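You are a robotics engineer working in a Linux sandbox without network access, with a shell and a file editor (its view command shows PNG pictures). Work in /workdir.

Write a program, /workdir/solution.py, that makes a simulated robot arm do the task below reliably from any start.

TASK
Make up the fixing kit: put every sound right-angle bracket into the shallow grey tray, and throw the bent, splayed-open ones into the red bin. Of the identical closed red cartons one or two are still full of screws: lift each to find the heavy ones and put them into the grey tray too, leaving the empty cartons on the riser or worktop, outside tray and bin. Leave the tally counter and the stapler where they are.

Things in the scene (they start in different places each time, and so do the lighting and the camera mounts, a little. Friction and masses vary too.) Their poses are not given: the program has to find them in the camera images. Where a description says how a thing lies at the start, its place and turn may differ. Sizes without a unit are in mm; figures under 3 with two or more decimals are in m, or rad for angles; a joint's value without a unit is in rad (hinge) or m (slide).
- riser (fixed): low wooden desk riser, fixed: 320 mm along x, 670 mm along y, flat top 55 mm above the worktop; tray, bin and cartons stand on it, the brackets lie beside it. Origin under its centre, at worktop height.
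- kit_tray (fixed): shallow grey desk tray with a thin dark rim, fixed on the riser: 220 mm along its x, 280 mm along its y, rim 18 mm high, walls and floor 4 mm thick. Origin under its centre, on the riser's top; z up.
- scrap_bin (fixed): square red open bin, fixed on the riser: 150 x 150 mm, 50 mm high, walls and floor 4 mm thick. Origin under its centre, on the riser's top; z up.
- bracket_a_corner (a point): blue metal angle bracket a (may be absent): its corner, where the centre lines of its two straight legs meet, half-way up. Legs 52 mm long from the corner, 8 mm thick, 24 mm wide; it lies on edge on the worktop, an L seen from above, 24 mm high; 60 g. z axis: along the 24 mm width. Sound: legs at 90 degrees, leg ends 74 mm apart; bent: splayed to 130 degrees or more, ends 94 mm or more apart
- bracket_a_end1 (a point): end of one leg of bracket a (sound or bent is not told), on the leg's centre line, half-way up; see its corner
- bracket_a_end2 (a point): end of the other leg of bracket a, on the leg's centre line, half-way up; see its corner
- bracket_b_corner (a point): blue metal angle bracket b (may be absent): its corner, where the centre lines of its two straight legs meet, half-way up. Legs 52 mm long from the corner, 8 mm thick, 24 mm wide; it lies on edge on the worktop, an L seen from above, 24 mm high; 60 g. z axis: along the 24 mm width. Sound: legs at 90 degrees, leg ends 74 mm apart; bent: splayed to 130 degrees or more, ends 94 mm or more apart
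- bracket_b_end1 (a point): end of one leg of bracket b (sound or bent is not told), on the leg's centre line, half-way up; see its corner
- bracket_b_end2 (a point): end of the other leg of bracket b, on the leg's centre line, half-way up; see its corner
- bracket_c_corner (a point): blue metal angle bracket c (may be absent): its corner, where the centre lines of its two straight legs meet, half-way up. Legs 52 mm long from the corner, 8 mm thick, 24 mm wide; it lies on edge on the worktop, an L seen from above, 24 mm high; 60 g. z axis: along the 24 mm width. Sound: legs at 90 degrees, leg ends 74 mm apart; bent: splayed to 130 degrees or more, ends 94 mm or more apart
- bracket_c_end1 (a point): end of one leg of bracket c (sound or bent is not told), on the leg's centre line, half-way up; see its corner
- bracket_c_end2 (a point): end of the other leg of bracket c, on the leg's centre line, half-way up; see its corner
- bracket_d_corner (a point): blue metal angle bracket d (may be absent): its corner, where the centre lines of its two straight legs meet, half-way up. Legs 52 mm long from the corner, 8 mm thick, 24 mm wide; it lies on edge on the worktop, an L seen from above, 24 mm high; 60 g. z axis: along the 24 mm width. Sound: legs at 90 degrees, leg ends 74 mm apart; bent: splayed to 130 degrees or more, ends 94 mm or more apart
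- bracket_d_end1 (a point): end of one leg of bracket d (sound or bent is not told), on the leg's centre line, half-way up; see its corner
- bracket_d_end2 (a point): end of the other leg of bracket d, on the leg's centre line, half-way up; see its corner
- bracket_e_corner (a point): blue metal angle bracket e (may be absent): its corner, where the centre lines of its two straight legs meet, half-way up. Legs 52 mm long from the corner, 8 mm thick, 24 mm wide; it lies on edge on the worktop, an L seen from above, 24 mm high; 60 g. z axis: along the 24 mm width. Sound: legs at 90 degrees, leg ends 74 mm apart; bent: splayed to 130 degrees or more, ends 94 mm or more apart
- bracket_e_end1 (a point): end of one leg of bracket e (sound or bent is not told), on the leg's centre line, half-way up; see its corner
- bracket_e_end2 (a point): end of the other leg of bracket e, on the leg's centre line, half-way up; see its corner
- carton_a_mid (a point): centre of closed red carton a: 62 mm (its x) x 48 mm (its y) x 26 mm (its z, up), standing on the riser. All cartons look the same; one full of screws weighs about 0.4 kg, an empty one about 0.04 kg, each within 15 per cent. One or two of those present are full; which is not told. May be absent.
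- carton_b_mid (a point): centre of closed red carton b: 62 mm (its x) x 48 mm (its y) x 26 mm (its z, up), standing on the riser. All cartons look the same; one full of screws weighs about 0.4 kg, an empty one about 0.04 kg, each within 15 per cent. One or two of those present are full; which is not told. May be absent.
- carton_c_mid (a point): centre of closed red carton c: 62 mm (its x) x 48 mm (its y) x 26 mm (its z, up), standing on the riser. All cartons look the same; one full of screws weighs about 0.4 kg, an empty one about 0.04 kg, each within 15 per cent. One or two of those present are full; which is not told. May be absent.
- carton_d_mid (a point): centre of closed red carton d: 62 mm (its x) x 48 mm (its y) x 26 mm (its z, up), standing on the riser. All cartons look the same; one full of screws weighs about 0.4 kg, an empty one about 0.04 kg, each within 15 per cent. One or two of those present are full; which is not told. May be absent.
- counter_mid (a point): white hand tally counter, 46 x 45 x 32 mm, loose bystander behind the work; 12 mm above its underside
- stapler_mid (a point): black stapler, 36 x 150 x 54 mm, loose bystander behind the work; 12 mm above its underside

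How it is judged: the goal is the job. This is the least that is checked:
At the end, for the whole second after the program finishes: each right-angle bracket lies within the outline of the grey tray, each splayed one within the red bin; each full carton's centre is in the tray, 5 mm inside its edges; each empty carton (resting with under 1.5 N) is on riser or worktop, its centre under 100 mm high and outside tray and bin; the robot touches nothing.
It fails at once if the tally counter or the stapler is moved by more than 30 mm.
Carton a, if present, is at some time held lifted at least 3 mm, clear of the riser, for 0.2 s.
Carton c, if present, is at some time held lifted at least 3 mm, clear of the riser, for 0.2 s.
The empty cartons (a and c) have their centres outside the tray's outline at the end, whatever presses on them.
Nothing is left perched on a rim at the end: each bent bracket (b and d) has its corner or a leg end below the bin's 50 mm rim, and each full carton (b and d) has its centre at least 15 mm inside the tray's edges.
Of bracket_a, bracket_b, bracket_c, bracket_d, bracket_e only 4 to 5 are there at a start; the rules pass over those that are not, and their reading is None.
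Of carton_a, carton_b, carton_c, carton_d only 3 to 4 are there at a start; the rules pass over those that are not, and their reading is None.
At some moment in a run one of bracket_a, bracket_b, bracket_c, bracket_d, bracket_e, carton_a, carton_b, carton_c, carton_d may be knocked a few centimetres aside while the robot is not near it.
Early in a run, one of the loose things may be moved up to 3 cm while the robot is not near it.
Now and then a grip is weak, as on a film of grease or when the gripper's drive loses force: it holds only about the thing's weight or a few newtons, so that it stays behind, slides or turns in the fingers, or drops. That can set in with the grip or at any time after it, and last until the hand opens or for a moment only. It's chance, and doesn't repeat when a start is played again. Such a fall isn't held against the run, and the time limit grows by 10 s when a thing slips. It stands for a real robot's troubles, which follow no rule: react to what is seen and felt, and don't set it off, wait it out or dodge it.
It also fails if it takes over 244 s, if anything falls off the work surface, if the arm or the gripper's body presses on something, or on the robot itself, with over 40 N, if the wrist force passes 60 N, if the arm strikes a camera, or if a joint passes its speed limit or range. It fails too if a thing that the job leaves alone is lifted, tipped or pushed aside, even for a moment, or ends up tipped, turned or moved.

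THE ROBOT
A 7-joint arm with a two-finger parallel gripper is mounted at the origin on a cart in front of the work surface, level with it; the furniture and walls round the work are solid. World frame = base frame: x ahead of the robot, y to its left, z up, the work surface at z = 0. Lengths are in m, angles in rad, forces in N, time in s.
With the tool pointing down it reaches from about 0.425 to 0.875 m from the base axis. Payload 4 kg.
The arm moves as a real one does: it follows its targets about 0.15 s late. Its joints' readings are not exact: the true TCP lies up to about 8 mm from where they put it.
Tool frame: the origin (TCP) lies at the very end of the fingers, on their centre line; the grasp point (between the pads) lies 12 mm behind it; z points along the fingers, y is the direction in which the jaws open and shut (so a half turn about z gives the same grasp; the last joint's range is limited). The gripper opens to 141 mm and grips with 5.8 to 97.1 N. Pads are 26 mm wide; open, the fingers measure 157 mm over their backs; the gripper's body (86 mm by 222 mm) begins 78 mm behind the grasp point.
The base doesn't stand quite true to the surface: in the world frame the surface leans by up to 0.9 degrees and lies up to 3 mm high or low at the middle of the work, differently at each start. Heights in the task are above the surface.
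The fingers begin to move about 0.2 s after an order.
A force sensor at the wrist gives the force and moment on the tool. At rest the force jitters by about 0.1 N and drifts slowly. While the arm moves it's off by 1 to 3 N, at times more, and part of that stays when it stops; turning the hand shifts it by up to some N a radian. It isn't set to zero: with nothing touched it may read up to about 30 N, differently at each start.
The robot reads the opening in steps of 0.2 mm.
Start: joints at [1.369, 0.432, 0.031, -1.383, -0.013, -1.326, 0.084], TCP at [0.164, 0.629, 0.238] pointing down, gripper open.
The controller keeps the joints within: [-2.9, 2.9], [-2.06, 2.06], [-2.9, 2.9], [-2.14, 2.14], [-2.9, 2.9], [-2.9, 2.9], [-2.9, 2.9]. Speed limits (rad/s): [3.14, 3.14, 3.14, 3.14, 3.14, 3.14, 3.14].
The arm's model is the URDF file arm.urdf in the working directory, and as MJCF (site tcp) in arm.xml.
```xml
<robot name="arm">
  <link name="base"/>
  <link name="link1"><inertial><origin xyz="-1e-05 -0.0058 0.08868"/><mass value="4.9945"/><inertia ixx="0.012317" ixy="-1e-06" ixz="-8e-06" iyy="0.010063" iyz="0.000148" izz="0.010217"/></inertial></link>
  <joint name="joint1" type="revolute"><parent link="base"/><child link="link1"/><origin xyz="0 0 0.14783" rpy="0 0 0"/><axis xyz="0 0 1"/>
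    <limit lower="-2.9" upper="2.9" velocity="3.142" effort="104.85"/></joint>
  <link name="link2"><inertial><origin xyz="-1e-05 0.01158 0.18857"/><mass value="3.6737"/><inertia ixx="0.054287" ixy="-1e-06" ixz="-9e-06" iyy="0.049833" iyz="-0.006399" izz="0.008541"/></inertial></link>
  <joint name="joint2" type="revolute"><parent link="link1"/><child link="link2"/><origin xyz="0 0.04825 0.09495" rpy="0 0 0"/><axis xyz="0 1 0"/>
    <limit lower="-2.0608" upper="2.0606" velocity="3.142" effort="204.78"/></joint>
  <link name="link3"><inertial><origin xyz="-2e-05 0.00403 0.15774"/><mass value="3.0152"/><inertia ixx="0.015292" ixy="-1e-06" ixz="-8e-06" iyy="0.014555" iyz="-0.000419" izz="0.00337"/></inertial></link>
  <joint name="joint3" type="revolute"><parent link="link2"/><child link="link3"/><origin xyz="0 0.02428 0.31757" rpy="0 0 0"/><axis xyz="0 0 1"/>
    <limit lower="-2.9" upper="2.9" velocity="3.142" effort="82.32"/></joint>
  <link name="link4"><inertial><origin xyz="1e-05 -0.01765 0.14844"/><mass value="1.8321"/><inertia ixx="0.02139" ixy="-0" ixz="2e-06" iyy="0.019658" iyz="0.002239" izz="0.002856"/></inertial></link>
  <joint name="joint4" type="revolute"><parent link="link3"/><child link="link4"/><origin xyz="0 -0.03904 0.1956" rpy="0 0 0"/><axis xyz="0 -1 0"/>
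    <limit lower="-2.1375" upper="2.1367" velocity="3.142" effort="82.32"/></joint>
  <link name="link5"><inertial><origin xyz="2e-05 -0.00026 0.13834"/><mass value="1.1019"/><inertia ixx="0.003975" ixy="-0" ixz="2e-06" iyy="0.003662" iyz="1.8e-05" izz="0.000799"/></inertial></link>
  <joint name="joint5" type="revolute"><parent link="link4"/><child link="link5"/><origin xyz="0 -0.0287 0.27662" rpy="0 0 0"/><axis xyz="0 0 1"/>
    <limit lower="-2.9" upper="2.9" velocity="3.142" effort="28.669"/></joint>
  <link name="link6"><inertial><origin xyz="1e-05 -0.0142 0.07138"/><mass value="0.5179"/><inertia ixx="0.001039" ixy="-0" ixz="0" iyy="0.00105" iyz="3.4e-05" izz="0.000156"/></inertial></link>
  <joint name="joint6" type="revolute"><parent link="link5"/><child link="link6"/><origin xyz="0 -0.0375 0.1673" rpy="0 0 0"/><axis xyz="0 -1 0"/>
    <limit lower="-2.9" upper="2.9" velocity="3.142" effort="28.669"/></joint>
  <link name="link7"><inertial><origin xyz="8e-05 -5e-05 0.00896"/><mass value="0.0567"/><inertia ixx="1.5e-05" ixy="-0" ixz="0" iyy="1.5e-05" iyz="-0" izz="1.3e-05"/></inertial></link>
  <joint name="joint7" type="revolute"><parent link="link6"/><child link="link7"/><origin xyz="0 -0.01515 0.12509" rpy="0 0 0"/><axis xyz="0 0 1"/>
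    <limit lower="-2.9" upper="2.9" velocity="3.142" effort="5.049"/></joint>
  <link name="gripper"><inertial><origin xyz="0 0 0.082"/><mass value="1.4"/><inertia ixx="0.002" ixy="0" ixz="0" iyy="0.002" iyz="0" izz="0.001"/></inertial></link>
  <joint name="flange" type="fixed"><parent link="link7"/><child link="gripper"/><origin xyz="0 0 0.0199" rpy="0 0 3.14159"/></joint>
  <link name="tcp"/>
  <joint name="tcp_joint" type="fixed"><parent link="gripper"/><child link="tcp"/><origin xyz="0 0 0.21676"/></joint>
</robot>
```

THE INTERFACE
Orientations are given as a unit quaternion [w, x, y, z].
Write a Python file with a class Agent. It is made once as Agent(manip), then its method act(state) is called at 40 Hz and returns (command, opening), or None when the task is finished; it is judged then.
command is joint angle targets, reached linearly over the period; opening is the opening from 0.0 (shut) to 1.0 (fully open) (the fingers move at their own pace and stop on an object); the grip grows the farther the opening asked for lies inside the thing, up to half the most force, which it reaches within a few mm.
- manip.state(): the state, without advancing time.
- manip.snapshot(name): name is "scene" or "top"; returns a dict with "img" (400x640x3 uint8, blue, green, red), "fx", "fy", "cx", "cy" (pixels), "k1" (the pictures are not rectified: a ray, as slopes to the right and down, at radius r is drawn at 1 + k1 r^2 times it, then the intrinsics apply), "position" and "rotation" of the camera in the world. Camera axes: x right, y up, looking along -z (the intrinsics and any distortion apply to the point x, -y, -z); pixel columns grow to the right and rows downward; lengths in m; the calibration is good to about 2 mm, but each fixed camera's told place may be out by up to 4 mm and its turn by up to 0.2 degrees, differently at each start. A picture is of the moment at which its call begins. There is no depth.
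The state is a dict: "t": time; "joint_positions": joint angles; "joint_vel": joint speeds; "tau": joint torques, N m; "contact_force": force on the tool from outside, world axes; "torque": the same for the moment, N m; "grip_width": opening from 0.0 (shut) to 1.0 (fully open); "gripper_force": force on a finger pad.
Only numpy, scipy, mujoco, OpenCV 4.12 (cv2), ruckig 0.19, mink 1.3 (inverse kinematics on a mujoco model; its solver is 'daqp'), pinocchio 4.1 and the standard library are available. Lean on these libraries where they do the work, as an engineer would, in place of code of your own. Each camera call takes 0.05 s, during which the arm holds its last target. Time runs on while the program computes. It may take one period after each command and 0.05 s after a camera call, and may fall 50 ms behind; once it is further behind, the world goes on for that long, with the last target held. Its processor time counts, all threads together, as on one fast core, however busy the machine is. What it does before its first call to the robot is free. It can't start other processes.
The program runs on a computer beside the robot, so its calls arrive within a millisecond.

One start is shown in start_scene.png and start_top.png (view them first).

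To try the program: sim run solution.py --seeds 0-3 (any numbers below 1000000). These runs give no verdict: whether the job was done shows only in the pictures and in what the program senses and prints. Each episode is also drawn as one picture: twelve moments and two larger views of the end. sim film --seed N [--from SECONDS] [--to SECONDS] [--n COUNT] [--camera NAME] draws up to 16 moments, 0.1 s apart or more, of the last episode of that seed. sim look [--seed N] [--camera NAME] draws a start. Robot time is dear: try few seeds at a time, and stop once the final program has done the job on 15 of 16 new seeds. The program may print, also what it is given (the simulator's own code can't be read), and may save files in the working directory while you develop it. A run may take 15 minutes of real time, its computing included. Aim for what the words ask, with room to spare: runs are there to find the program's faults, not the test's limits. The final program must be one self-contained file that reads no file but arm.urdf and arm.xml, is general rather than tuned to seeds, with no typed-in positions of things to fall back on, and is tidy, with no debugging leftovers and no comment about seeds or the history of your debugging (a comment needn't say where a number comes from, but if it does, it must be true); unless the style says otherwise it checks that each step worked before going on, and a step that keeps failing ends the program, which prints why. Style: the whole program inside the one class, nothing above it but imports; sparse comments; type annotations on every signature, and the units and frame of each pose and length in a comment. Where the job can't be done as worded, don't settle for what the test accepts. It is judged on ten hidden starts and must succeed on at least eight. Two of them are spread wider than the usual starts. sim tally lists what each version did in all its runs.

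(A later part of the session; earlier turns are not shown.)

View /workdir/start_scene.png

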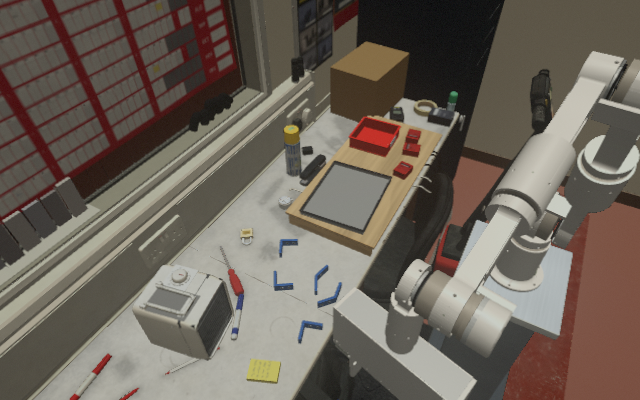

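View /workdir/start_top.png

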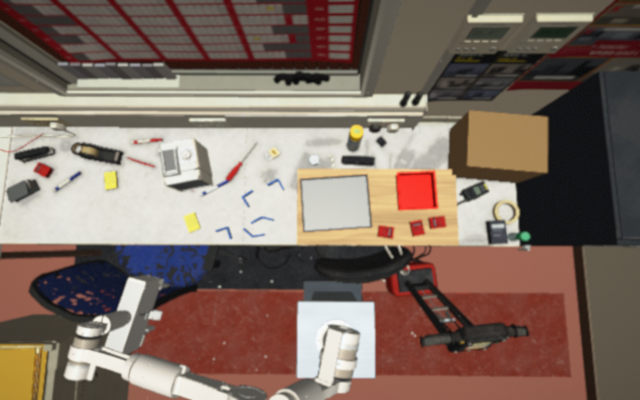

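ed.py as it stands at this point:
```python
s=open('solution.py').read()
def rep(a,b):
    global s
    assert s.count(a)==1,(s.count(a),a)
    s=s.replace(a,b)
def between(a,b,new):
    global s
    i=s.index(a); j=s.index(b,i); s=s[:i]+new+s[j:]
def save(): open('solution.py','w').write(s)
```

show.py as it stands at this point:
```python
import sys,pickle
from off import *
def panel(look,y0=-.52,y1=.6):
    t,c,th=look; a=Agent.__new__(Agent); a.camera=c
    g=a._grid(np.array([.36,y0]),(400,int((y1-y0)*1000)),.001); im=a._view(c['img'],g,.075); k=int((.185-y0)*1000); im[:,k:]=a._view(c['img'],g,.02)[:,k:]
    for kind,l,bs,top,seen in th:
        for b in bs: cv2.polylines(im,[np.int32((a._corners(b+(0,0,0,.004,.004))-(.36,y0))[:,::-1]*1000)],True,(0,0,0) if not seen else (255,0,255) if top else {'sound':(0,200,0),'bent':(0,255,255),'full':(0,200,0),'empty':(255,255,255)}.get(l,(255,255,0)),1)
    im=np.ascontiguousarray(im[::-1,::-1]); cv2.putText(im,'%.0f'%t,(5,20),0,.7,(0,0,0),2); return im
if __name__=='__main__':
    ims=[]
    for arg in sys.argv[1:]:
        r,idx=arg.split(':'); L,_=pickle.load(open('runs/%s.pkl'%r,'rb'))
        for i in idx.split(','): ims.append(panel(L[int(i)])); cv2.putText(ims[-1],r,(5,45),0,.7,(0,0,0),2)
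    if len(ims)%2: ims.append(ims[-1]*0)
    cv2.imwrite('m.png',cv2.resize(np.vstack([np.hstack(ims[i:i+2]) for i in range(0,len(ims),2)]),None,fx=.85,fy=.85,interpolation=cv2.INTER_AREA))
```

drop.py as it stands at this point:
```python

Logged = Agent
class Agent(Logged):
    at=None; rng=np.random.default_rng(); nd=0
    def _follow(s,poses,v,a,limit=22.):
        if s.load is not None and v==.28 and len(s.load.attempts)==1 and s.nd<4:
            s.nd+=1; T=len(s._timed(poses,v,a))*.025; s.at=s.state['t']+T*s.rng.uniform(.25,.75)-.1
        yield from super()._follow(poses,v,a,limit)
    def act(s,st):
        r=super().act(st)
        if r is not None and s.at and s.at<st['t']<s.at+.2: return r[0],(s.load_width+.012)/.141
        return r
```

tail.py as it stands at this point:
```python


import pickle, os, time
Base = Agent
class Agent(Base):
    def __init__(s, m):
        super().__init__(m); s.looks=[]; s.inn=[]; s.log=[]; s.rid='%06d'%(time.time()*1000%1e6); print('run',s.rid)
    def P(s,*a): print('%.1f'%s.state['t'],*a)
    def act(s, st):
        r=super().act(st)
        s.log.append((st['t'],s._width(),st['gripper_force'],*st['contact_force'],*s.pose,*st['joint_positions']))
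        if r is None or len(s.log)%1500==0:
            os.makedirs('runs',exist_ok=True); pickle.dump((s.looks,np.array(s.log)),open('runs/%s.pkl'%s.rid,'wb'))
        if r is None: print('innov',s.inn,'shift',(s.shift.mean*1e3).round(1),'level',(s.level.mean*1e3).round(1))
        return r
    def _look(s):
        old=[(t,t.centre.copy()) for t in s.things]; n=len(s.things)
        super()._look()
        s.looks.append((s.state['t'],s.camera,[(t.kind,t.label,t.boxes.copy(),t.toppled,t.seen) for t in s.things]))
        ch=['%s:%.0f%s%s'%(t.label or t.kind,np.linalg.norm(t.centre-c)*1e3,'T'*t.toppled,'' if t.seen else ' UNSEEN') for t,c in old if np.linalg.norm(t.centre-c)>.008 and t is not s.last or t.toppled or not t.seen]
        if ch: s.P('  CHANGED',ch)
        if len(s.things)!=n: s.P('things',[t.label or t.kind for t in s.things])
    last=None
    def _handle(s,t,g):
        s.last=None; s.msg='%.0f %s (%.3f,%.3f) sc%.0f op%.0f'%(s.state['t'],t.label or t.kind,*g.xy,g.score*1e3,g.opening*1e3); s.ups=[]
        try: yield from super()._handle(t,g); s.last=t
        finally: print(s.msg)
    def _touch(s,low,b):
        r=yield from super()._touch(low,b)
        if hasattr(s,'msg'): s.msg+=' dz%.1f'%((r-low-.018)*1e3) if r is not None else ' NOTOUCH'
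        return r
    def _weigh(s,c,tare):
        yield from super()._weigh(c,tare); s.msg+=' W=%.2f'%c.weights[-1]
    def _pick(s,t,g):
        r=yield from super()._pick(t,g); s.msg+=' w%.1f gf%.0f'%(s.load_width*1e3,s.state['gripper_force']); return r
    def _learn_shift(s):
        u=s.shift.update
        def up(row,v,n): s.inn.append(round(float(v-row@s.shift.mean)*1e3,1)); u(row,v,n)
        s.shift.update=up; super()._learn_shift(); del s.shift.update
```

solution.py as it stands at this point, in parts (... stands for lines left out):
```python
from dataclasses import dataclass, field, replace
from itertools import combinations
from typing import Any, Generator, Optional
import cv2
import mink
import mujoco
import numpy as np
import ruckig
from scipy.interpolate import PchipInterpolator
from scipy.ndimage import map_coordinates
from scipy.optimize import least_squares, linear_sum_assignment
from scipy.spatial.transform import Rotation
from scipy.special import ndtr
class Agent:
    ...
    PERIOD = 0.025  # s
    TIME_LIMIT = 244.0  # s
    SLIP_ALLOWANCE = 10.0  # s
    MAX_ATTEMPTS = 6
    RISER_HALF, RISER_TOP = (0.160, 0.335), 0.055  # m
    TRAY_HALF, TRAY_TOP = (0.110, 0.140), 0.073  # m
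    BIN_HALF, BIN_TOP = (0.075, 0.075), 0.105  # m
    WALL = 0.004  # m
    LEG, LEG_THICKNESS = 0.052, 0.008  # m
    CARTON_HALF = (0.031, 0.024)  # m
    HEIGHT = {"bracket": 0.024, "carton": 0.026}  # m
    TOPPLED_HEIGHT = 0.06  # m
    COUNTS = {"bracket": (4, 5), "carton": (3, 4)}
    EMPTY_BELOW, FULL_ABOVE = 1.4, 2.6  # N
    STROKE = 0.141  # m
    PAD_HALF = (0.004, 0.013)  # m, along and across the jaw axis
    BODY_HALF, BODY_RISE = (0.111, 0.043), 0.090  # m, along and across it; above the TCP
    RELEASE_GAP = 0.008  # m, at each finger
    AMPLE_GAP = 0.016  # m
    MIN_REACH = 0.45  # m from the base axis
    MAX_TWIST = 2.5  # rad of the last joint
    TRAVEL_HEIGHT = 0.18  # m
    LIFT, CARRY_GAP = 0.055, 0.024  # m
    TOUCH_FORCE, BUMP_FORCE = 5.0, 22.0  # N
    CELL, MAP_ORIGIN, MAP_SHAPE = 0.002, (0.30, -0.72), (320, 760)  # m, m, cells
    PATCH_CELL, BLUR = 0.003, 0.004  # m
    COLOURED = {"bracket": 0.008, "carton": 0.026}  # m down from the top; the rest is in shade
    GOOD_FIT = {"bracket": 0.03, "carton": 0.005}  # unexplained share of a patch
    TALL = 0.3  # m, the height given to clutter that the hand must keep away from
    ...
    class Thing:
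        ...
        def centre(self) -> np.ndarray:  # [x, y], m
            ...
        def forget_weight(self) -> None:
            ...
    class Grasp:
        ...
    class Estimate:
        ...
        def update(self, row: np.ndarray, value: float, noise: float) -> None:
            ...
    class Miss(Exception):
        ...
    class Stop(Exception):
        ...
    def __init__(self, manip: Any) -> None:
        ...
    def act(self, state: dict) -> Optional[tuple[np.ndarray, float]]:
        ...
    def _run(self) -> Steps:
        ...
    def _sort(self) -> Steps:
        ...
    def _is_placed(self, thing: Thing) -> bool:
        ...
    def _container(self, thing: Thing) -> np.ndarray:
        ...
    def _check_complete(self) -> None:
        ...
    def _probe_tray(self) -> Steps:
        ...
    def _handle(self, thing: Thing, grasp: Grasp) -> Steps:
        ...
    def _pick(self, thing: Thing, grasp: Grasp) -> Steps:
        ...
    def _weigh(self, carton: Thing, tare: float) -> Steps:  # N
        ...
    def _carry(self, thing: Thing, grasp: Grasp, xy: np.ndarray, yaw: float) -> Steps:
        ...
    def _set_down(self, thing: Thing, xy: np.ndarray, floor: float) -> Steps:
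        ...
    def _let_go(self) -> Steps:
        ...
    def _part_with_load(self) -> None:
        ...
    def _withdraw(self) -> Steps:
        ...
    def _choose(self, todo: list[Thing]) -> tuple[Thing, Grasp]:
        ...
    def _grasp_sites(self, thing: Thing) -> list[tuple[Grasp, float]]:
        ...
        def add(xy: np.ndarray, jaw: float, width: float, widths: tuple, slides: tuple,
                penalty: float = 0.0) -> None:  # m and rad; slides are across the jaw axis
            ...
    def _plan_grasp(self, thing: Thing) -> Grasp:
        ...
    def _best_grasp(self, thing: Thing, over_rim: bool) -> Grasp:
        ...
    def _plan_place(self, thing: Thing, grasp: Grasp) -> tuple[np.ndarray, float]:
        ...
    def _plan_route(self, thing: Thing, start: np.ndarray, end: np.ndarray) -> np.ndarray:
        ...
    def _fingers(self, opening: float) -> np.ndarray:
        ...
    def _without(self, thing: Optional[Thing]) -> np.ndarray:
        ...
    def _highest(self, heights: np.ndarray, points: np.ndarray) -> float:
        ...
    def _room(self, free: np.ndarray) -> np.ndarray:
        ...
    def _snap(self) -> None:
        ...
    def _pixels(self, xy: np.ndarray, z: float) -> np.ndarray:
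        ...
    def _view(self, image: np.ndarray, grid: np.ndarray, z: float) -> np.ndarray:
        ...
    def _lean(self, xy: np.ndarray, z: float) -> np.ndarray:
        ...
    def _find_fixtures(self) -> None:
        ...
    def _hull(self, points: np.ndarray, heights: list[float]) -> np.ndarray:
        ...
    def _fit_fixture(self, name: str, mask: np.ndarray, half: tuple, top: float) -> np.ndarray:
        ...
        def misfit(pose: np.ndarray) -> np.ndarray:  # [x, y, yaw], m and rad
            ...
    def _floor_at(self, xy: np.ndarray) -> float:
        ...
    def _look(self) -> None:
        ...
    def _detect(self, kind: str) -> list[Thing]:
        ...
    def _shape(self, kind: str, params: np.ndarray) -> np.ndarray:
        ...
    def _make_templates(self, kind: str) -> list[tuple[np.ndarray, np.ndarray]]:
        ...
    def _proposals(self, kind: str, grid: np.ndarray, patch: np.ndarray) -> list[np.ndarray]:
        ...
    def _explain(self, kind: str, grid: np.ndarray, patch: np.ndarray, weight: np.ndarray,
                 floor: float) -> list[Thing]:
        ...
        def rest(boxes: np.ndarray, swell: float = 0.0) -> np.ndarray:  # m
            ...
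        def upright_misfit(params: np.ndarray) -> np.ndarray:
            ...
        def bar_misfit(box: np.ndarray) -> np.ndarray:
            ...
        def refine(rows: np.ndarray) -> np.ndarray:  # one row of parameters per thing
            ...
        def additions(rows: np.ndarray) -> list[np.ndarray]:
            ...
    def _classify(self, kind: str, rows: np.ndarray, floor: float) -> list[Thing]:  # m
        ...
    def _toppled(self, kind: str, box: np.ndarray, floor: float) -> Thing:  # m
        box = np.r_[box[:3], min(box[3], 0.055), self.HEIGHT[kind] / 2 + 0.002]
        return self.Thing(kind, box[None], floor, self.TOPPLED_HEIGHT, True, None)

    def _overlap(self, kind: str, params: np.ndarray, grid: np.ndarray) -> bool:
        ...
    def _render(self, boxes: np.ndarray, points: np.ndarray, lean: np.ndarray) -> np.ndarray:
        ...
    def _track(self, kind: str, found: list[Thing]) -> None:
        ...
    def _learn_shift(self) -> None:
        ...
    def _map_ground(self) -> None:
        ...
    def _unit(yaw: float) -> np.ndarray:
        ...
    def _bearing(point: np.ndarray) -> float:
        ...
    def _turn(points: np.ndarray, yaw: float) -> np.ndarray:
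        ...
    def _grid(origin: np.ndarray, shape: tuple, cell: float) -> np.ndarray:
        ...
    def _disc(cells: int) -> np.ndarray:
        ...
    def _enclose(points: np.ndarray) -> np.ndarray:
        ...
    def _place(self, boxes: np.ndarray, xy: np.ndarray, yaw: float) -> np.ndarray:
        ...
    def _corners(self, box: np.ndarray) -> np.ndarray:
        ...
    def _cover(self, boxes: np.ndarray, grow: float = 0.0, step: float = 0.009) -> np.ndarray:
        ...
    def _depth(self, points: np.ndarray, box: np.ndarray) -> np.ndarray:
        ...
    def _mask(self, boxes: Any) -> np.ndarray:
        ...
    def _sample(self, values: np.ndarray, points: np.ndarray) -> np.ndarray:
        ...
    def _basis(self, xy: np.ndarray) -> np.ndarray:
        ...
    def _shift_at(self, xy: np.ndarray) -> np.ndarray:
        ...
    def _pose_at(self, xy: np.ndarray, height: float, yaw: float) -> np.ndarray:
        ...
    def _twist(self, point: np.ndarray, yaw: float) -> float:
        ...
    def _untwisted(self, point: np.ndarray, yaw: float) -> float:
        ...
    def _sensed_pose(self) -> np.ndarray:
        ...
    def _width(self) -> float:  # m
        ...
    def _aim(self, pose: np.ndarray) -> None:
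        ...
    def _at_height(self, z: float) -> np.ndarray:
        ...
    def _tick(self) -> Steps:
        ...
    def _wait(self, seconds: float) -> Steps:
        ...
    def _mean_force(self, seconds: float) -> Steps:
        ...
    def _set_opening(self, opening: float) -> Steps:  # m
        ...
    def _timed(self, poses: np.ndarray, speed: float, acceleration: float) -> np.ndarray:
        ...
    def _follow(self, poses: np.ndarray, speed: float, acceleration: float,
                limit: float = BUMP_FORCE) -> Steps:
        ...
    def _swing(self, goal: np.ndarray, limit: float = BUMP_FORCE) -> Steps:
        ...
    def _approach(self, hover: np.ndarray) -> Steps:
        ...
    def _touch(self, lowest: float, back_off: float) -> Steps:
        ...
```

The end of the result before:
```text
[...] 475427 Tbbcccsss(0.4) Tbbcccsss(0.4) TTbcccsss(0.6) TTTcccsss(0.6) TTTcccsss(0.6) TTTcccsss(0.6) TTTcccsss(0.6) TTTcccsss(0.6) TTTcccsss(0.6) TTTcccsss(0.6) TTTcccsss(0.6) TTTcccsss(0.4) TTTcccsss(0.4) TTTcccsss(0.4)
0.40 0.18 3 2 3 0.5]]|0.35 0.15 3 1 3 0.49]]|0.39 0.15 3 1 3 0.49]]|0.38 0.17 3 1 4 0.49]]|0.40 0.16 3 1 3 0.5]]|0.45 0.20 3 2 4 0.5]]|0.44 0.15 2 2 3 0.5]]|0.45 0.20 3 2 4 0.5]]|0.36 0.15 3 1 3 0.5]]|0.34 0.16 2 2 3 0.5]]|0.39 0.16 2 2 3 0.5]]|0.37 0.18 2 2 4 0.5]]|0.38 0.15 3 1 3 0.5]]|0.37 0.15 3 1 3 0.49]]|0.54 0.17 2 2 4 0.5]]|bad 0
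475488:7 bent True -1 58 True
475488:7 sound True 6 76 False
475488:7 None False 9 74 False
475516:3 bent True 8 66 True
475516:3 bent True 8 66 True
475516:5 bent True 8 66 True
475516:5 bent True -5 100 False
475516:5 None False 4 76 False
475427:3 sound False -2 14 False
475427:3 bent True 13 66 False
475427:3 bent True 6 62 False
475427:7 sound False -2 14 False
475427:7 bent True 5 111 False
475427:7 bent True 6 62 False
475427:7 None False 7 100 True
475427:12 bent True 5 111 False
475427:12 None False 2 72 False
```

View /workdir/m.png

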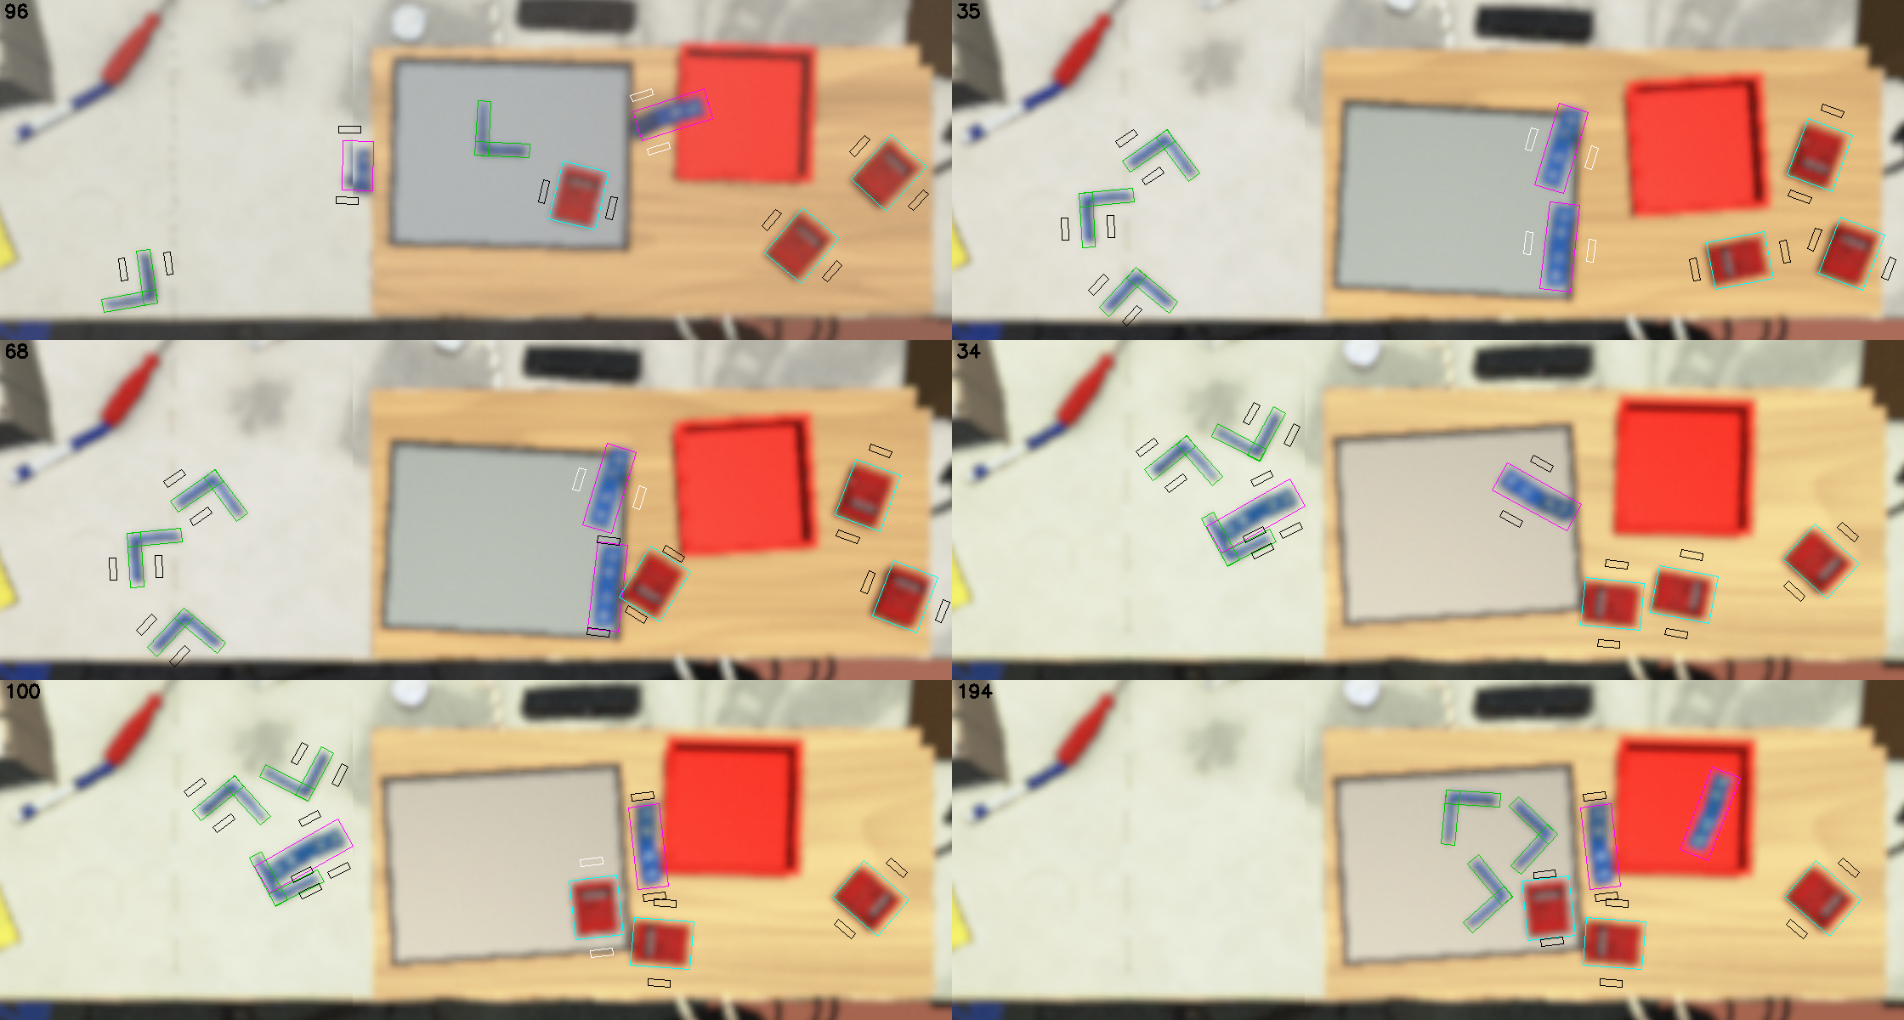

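```bash
cd /workdir; python3 - <<'E'
from ed import *
rep("min(box[3], 0.055), self","min(box[3] + 0.003, 0.055), self")
save()
E
sed -i 's/s.nd<4/s.nd<3/; s/uniform(.25,.75)/uniform(.3,.9)/' drop.py; sed -i "s/ or t.toppled or not t.seen\]/ or not t.seen]/; s/g.opening\*1e3); s.ups/g.opening*1e3)+' TOPPLED'*t.toppled+' RIM'*g.over_rim; s.ups/" tail.py
cat solution.py tail.py drop.py > dev.py; sim run dev.py --seeds 6-9
```

```text
seed 6: ran (163.7 s, 6.52 s of it while the program computed)
  peaks (forces smoothed over 0.04 s; joint_speed as a share of its limit): {'wrist_N': 14.06, 'joint_speed': 0.51}
  printed:
    run 933070
    0.0 things ['bent', 'sound', 'sound', 'sound', 'carton', 'carton', 'carton']
    8 sound (0.447,0.429) sc15 op46 dz2.6 w7.8 gf49
    17 s, bracket: it slipped from the fingers
    19.6   CHANGED ['sound:63', 'sound:28T']
    20 bent (0.590,0.254) sc16 op46 dz-0.5 w7.8 gf49
    31 s, bracket: it slipped from the fingers
    33.4   CHANGED ['bent:45T']
    33 carton (0.463,-0.211) sc16 op86 dz1.5 w47.9 gf48 W=4.28
    45 s, carton: it slipped from the fingers
    47.4   CHANGED ['full:56']
    47 bent (0.563,-0.167) sc5 op129 TOPPLED RIM NOTOUCH
    56 s, bracket: the fingers shut to 25 mm
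    59.2   CHANGED ['bent:29T']
    59 bent (0.535,-0.181) sc7 op121 TOPPLED dz0.8 w85.5 gf48 dz-1.2
    80 carton (0.475,-0.339) sc16 op86 dz-0.1 w47.9 gf49 W=0.34 dz-0.5
    97 carton (0.556,-0.444) sc16 op86 dz-0.5 w47.9 gf49 W=0.61 dz-0.9
    113 sound (0.534,0.270) sc15 op46 dz0.1 w7.8 gf49 dz-1.1
    129 sound (0.565,0.193) sc4 op77 TOPPLED dz0.4 w55.3 gf49 dz-1.0
    145 sound (0.525,0.465) sc16 op46 dz-0.1 w7.8 gf49 dz-1.0
    Done: bent bracket, sound bracket, sound bracket, sound bracket, empty carton, empty carton, full carton
    innov [-5.9, -0.9, -2.7, 1.2] shift [ 1.2  0.2 -1.9  5.3  0.4 -3.4] level [ 1.2 -7.5  2.4]
seed 7: ran (171.96 s, 6.88 s of it while the program computed)
  peaks (forces smoothed over 0.04 s; joint_speed as a share of its limit): {'wrist_N': 15.19, 'joint_speed': 0.58}
  printed:
    run 933115
    0.0 things ['bent', 'sound', 'sound', 'bent', 'sound', 'carton', 'carton', 'carton']
    8 sound (0.407,0.408) sc15 op46 dz4.2 w7.8 gf49
    18 s, bracket: it slipped from the fingers
    21.3   CHANGED ['sound:34']
    21 carton (0.453,-0.327) sc15 op100 dz-1.4 w61.8 gf48 W=4.11
    32 s, carton: it slipped from the fingers
    34.7   CHANGED ['bent:54', 'full:96']
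    35 full (0.479,-0.263) sc14 op100 dz0.0 w61.8 gf48 W=4.05 dz-0.5
    53 bent (0.413,0.257) sc16 op46 dz-0.1 w7.8 gf49
    62 s, bracket: it slipped from the fingers
    64.9   CHANGED ['bent:86T']
    65 bent (0.634,0.126) sc8 op66 TOPPLED RIM NOTOUCH w23.6 gf49 dz2.0
    83 bent (0.610,0.253) sc16 op46 dz0.7 w7.8 gf49 dz-1.3
    101 carton (0.461,-0.458) sc16 op86 dz-0.3 w47.9 gf48 W=0.57 dz-0.8
    118 carton (0.579,-0.417) sc14 op100 dz-0.3 w61.8 gf48 W=4.23 dz-0.7
    137 sound (0.575,0.379) sc15 op46 dz0.3 w7.8 gf49 dz-1.1
    154 sound (0.492,0.440) sc16 op46 dz-0.0 w7.8 gf18 dz-2.0
    Done: bent bracket, sound bracket, sound bracket, bent bracket, sound bracket, full carton, empty carton, full carton
    innov [-5.9, -0.6, -2.5, 2.3, -2.0, -1.3] shift [-2.6  1.8 -6.3  5.3 -0.1 -4.9] level [-1.   3.4 11.6]
seed 8: ran (175.48 s, 6.91 s of it while the program computed)
  peaks (forces smoothed over 0.04 s; joint_speed as a share of its limit): {'wrist_N': 17.28, 'joint_speed': 0.5}
  printed:
    run 933176
    0.0 things ['sound', 'sound', 'sound', 'bent', 'bent', 'carton', 'carton', 'carton']
    8 bent (0.424,0.302) sc16 op46 dz0.6 w7.8 gf49
    20 s, bracket: it slipped from the fingers
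    22.6   CHANGED ['bent:61T', 'carton:55', 'carton:65']
    23 carton (0.449,-0.177) sc16 op86 dz1.4 w47.9 gf7 W=0.63 dz-2.6
    38 bent (0.489,0.420) sc16 op46 dz-0.2 w7.8 gf49
    48 s, bracket: it slipped from the fingers
    51.2   CHANGED ['bent:45']
    51 bent (0.545,-0.088) sc14 op42 dz-0.1 w7.8 gf49 dz-0.7
    69 carton (0.461,-0.261) sc16 op86 dz0.2 w47.9 gf49 W=3.76
    80 s, carton: it slipped from the fingers
    83.2   CHANGED ['empty:12', 'full:98T']
    83 full (0.512,-0.180) sc2 op96 TOPPLED RIM NOTOUCH w61.8 gf48 W=3.44 dz0.3
    103 carton (0.499,-0.423) sc16 op86 dz-0.1 w47.9 gf7 W=0.43 dz-2.3
    119 sound (0.661,0.224) sc15 op46 dz-0.1 w7.8 gf48 dz-0.9
    139 sound (0.533,0.289) sc16 op46 dz-0.1 w7.8 gf49 dz-1.2
    157 sound (0.611,0.303) sc16 op46 dz-0.1 w7.8 gf49 dz-1.0
    Done: sound bracket, sound bracket, sound bracket, bent bracket, bent bracket, empty carton, empty carton, full carton
    innov [2.9, -9.2, 0.2, 1.4, 0.7, 1.6] shift [-2.9  0.9 -3.6  6.7  1.6 -7.2] level [-1.4 -5.9 -1.6]
seed 9: ran (245.32 s, 18.62 s of it while the program computed)
  peaks (forces smoothed over 0.04 s; joint_speed as a share of its limit): {'wrist_N': 27.34, 'joint_speed': 0.5}
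  printed:
    run 933322
    0.0 things ['bent', 'sound', 'sound', 'bent', 'carton', 'carton', 'carton']
    8 bent (0.404,0.266) sc16 op46 dz0.1 w7.8 gf48
    17 s, bracket: it slipped from the fingers
    19.9   CHANGED ['bent:72T']
    20 bent (0.622,0.127) sc8 op66 TOPPLED RIM NOTOUCH
    28 s, bracket: it slipped from the fingers
    30.1   CHANGED ['bent:13T']
    30 bent (0.627,0.115) sc8 op66 TOPPLED RIM NOTOUCH
    38 s, bracket: it slipped from the fingers
    40.2   CHANGED ['bent:9T', 'carton:0 UNSEEN']
    40 bent (0.617,0.096) sc5 op66 TOPPLED RIM NOTOUCH w23.6 gf48 dz3.8
    57.6   CHANGED ['carton:0 UNSEEN']
    58 carton (0.433,-0.450) sc16 op86 dz3.0 w47.9 gf48 W=0.44 dz-3.0
    73.8   CHANGED ['carton:0 UNSEEN']
    74 bent (0.596,0.252) sc16 op46 dz-1.0 w7.8 gf49
    84 s, bracket: it slipped from the fingers
    86.9   CHANGED ['bent:111T', 'bent:9T', 'carton:0 UNSEEN']
    86.9 things ['bent', 'sound', 'sound', 'bent', 'carton', 'carton', 'empty', 'sound', 'sound']
    87 carton (0.573,-0.409) sc16 op86 dz0.6 w47.9 gf48 W=0.50 dz-0.5
    103.8   CHANGED ['sound:14', 'carton:0 UNSEEN']
    104 sound (0.491,0.241) sc15 op46 dz-0.0 w7.8 gf49
    114 s, bracket: it slipped from the fingers
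    116.8   CHANGED ['sound:68', 'sound:14T', 'carton:0 UNSEEN']
    117 sound (0.550,0.361) sc15 op46 dz-0.4 w7.8 gf49 dz-1.2
    133.9   CHANGED ['sound:13', 'carton:0 UNSEEN']
    134 sound (0.615,-0.276) sc1 op14 dz19.9
    142 s, bracket: a finger landed on top of something
    144.8   CHANGED ['sound:0 UNSEEN', 'carton:0 UNSEEN', 'sound:14T', 'sound:0 UNSEEN']
    144.8 things ['bent', 'sound', 'sound', 'empty', 'carton', 'empty', 'sound']
    145 sound (0.578,-0.295) sc7 op46 TOPPLED dz25.0
    153 s, bracket: the fingers shut to 0 mm
    156.4   CHANGED ['carton:0 UNSEEN', 'sound:28']
    156.4 things ['bent', 'sound', 'sound', 'empty', 'carton', 'empty', 'sound', 'bent']
    156 sound (0.546,-0.258) sc1 op14 dz-0.1
    165 s, bracket: the fingers shut to 0 mm
    168.3   CHANGED ['carton:0 UNSEEN']
    168 sound (0.571,-0.308) sc-2 op14 dz25.0
    175 s, bracket: a finger landed on top of something
    177.9   CHANGED ['bent:0T UNSEEN', 'carton:0 UNSEEN', 'sound:0 UNSEEN', 'bent:15T']
    179.2   CHANGED ['bent:97', 'carton:0 UNSEEN', 'sound:81', 'bent:15']
    179 sound (0.629,-0.283) sc4 op22 dz21.9
    187 s, bracket: a finger landed on top of something
    190.1   CHANGED ['sound:20', 'carton:0 UNSEEN', 'sound:12T', 'bent:11']
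    190 sound (0.560,-0.319) sc-3 op22 dz45.4
    196 s, bracket: a finger landed on top of something
    199.3   CHANGED ['sound:0 UNSEEN', 'carton:0 UNSEEN']
    199.3 things ['sound', 'sound', 'empty', 'carton', 'empty', 'sound', 'bent']
    199 bent (0.578,-0.296) sc7 op46 TOPPLED dz20.8 w23.1 gf43 dz-1.0
    217.6   CHANGED ['carton:0 UNSEEN', 'sound:39T']
    218 sound (0.604,-0.316) sc-0 op113 TOPPLED dz26.6
    227 s, bracket: the fingers shut to 0 mm
    230.4   CHANGED ['carton:0 UNSEEN']
    230 sound (0.603,-0.305) sc-2 op113 TOPPLED dz20.2
    240 s, bracket: the fingers shut to 1 mm
    243.5   CHANGED ['carton:0 UNSEEN', 'sound:27T']
    Stopped: a bracket keeps failing: the fingers shut to 1 mm
    innov [1.7, -2.3, -5.7] shift [-4.  -0.1 -1.5  7.2 -0.2 -1.7] level [-1.2 -7.7 -5.2]
seed 6 drawn, picture: /workdir/pics/film_17_6.png
seed 7 drawn, picture: /workdir/pics/film_17_7.png
seed 8 drawn, picture: /workdir/pics/film_17_8.png
seed 9 drawn, picture: /workdir/pics/film_17_9.png
4 run
```

```bash
cd /workdir; python3 show.py 933070:-1 933115:-1 933176:-1 933322:0,4,5,7,8,10,-1; sim film --seed 9 --from 28 --to 43 --n 16 --camera top; sim tally | tail -2
```

View /workdir/m.png

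View /workdir/pics/film_17_9.png

```text
picture: /workdir/pics/part_0_9.png
version 6, dev.py: 4 runs, on seeds 6-9; peak wrist force 27 N, highest fall 209 mm, largest shift of a thing to be left alone 0 mm
The program as it stands hasn't run.
```

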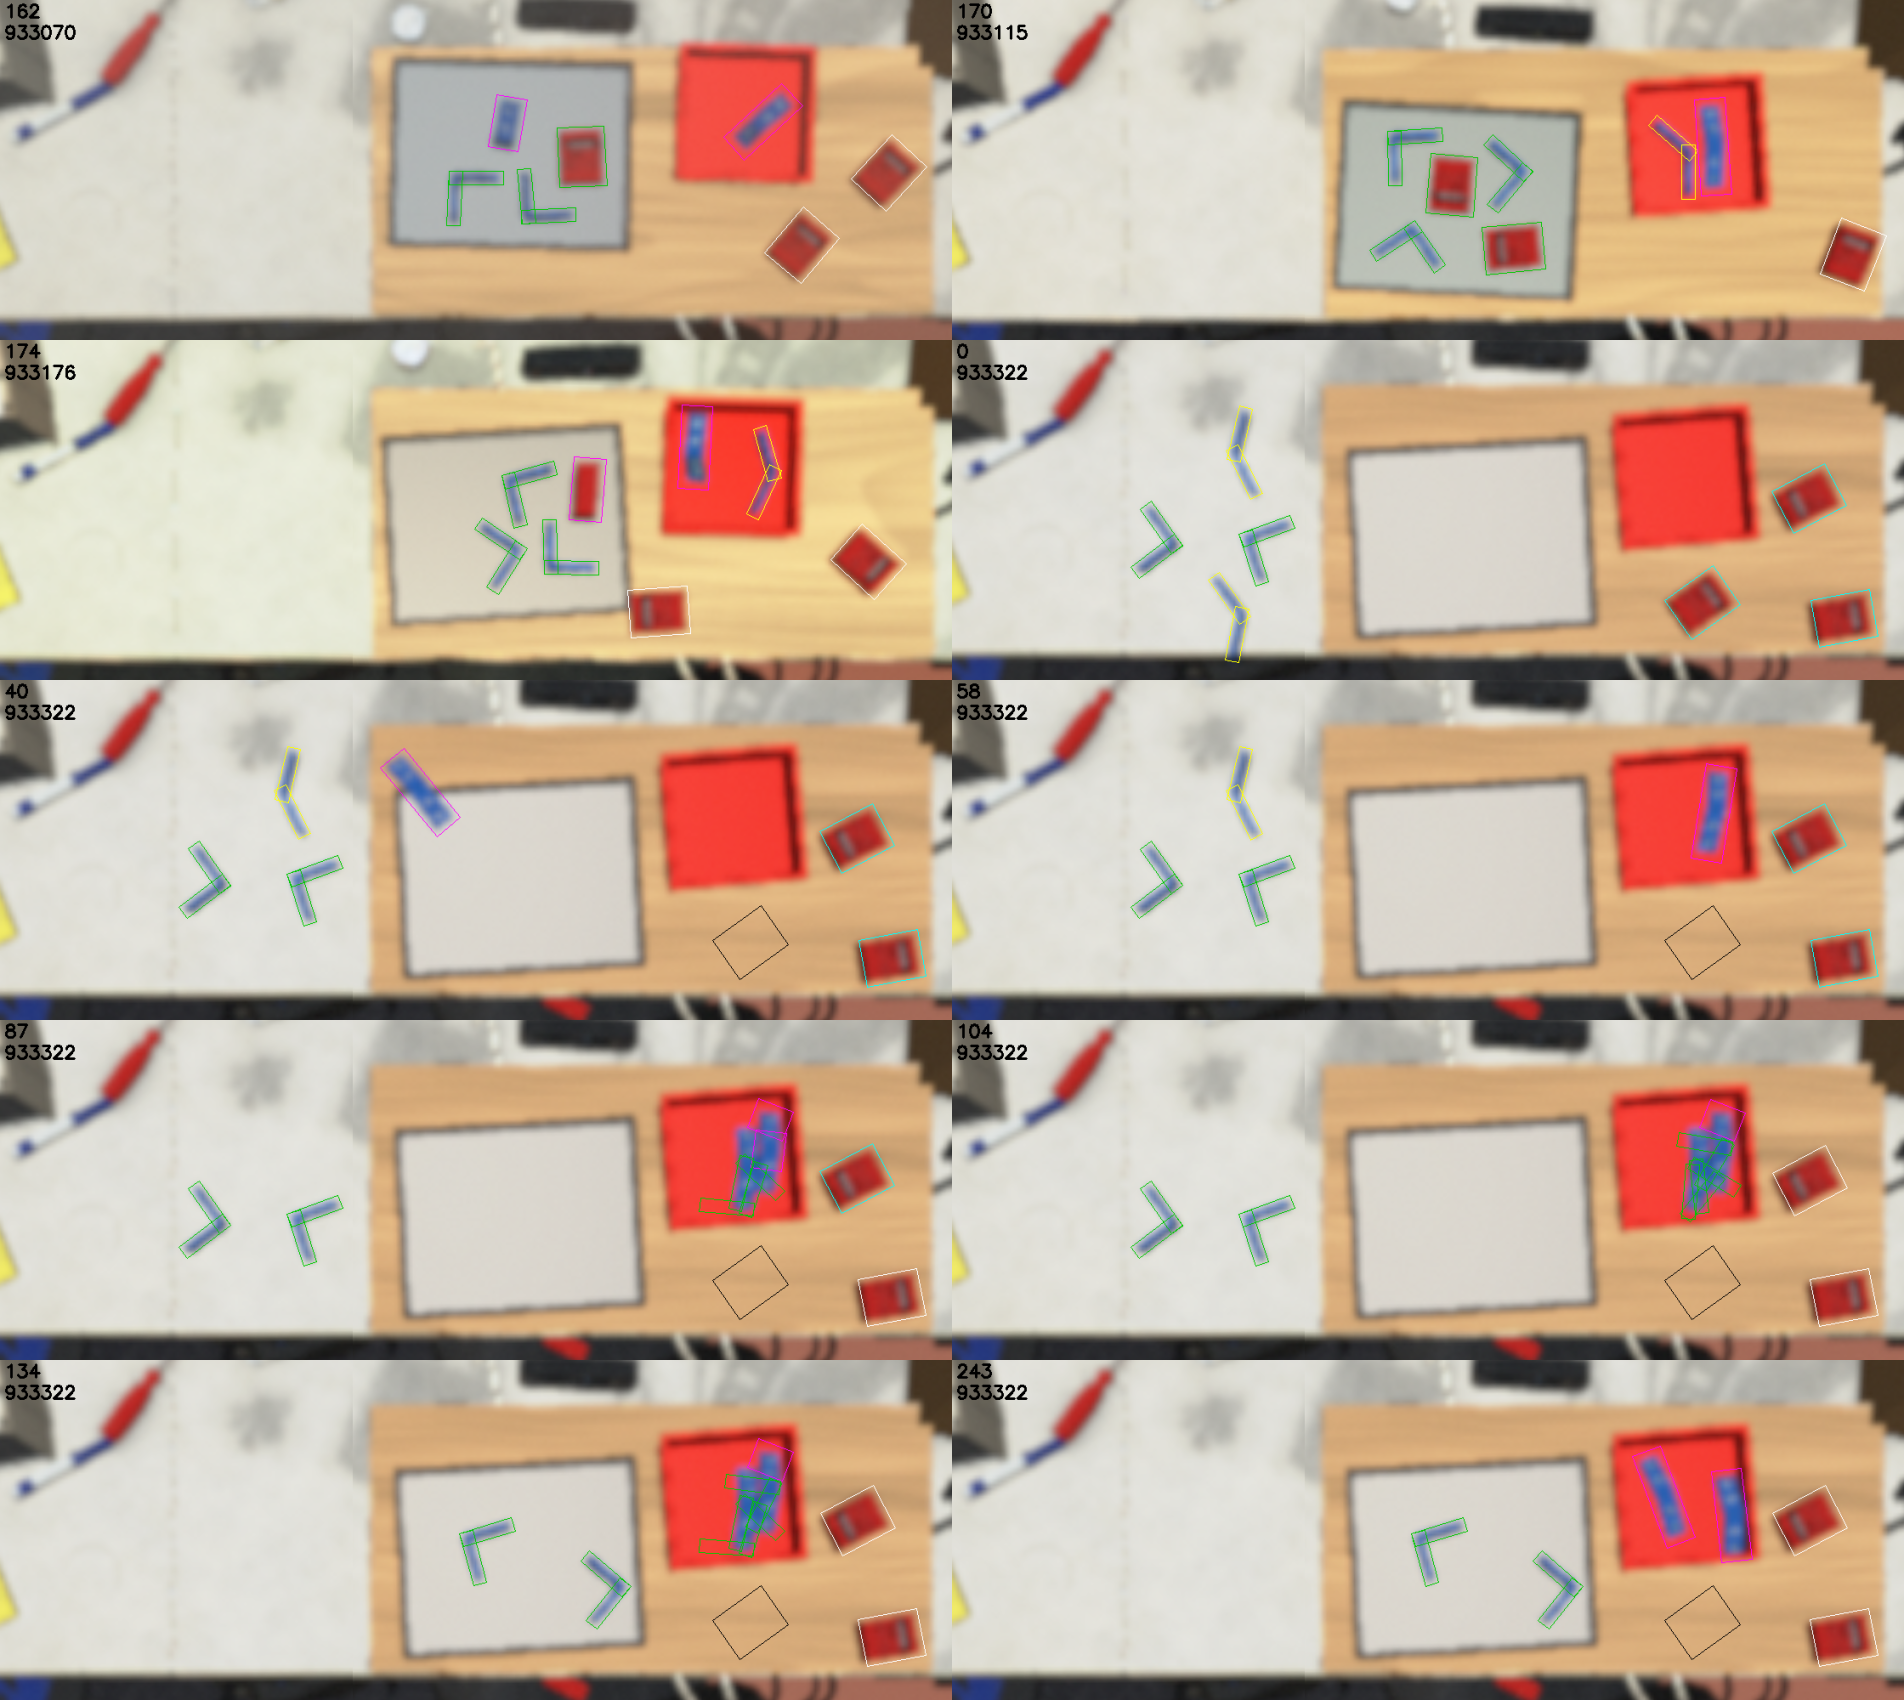

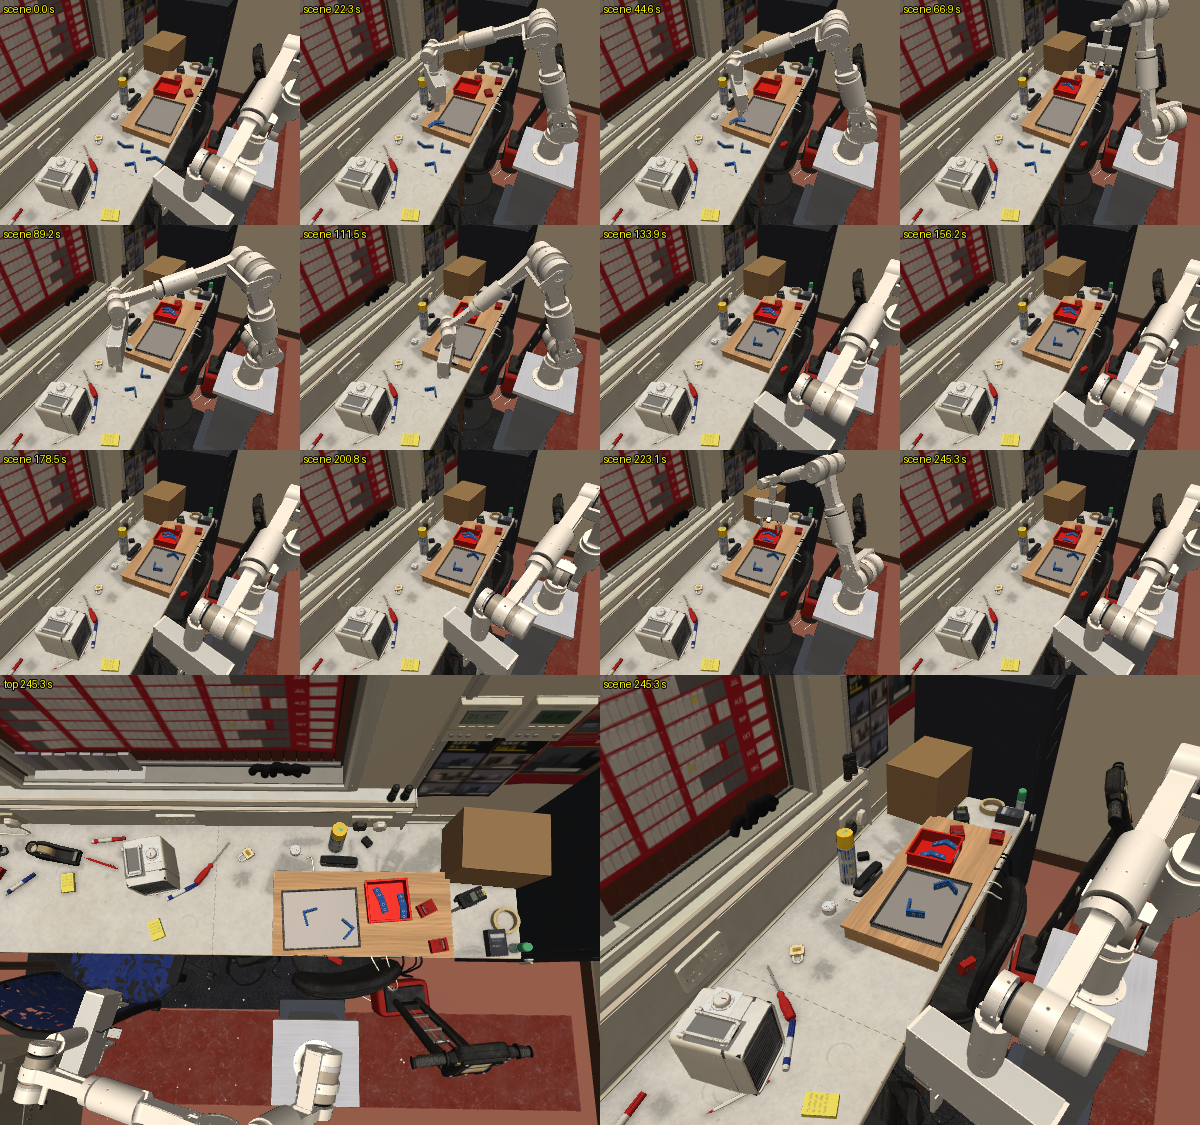

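View /workdir/pics/part_0_9.png

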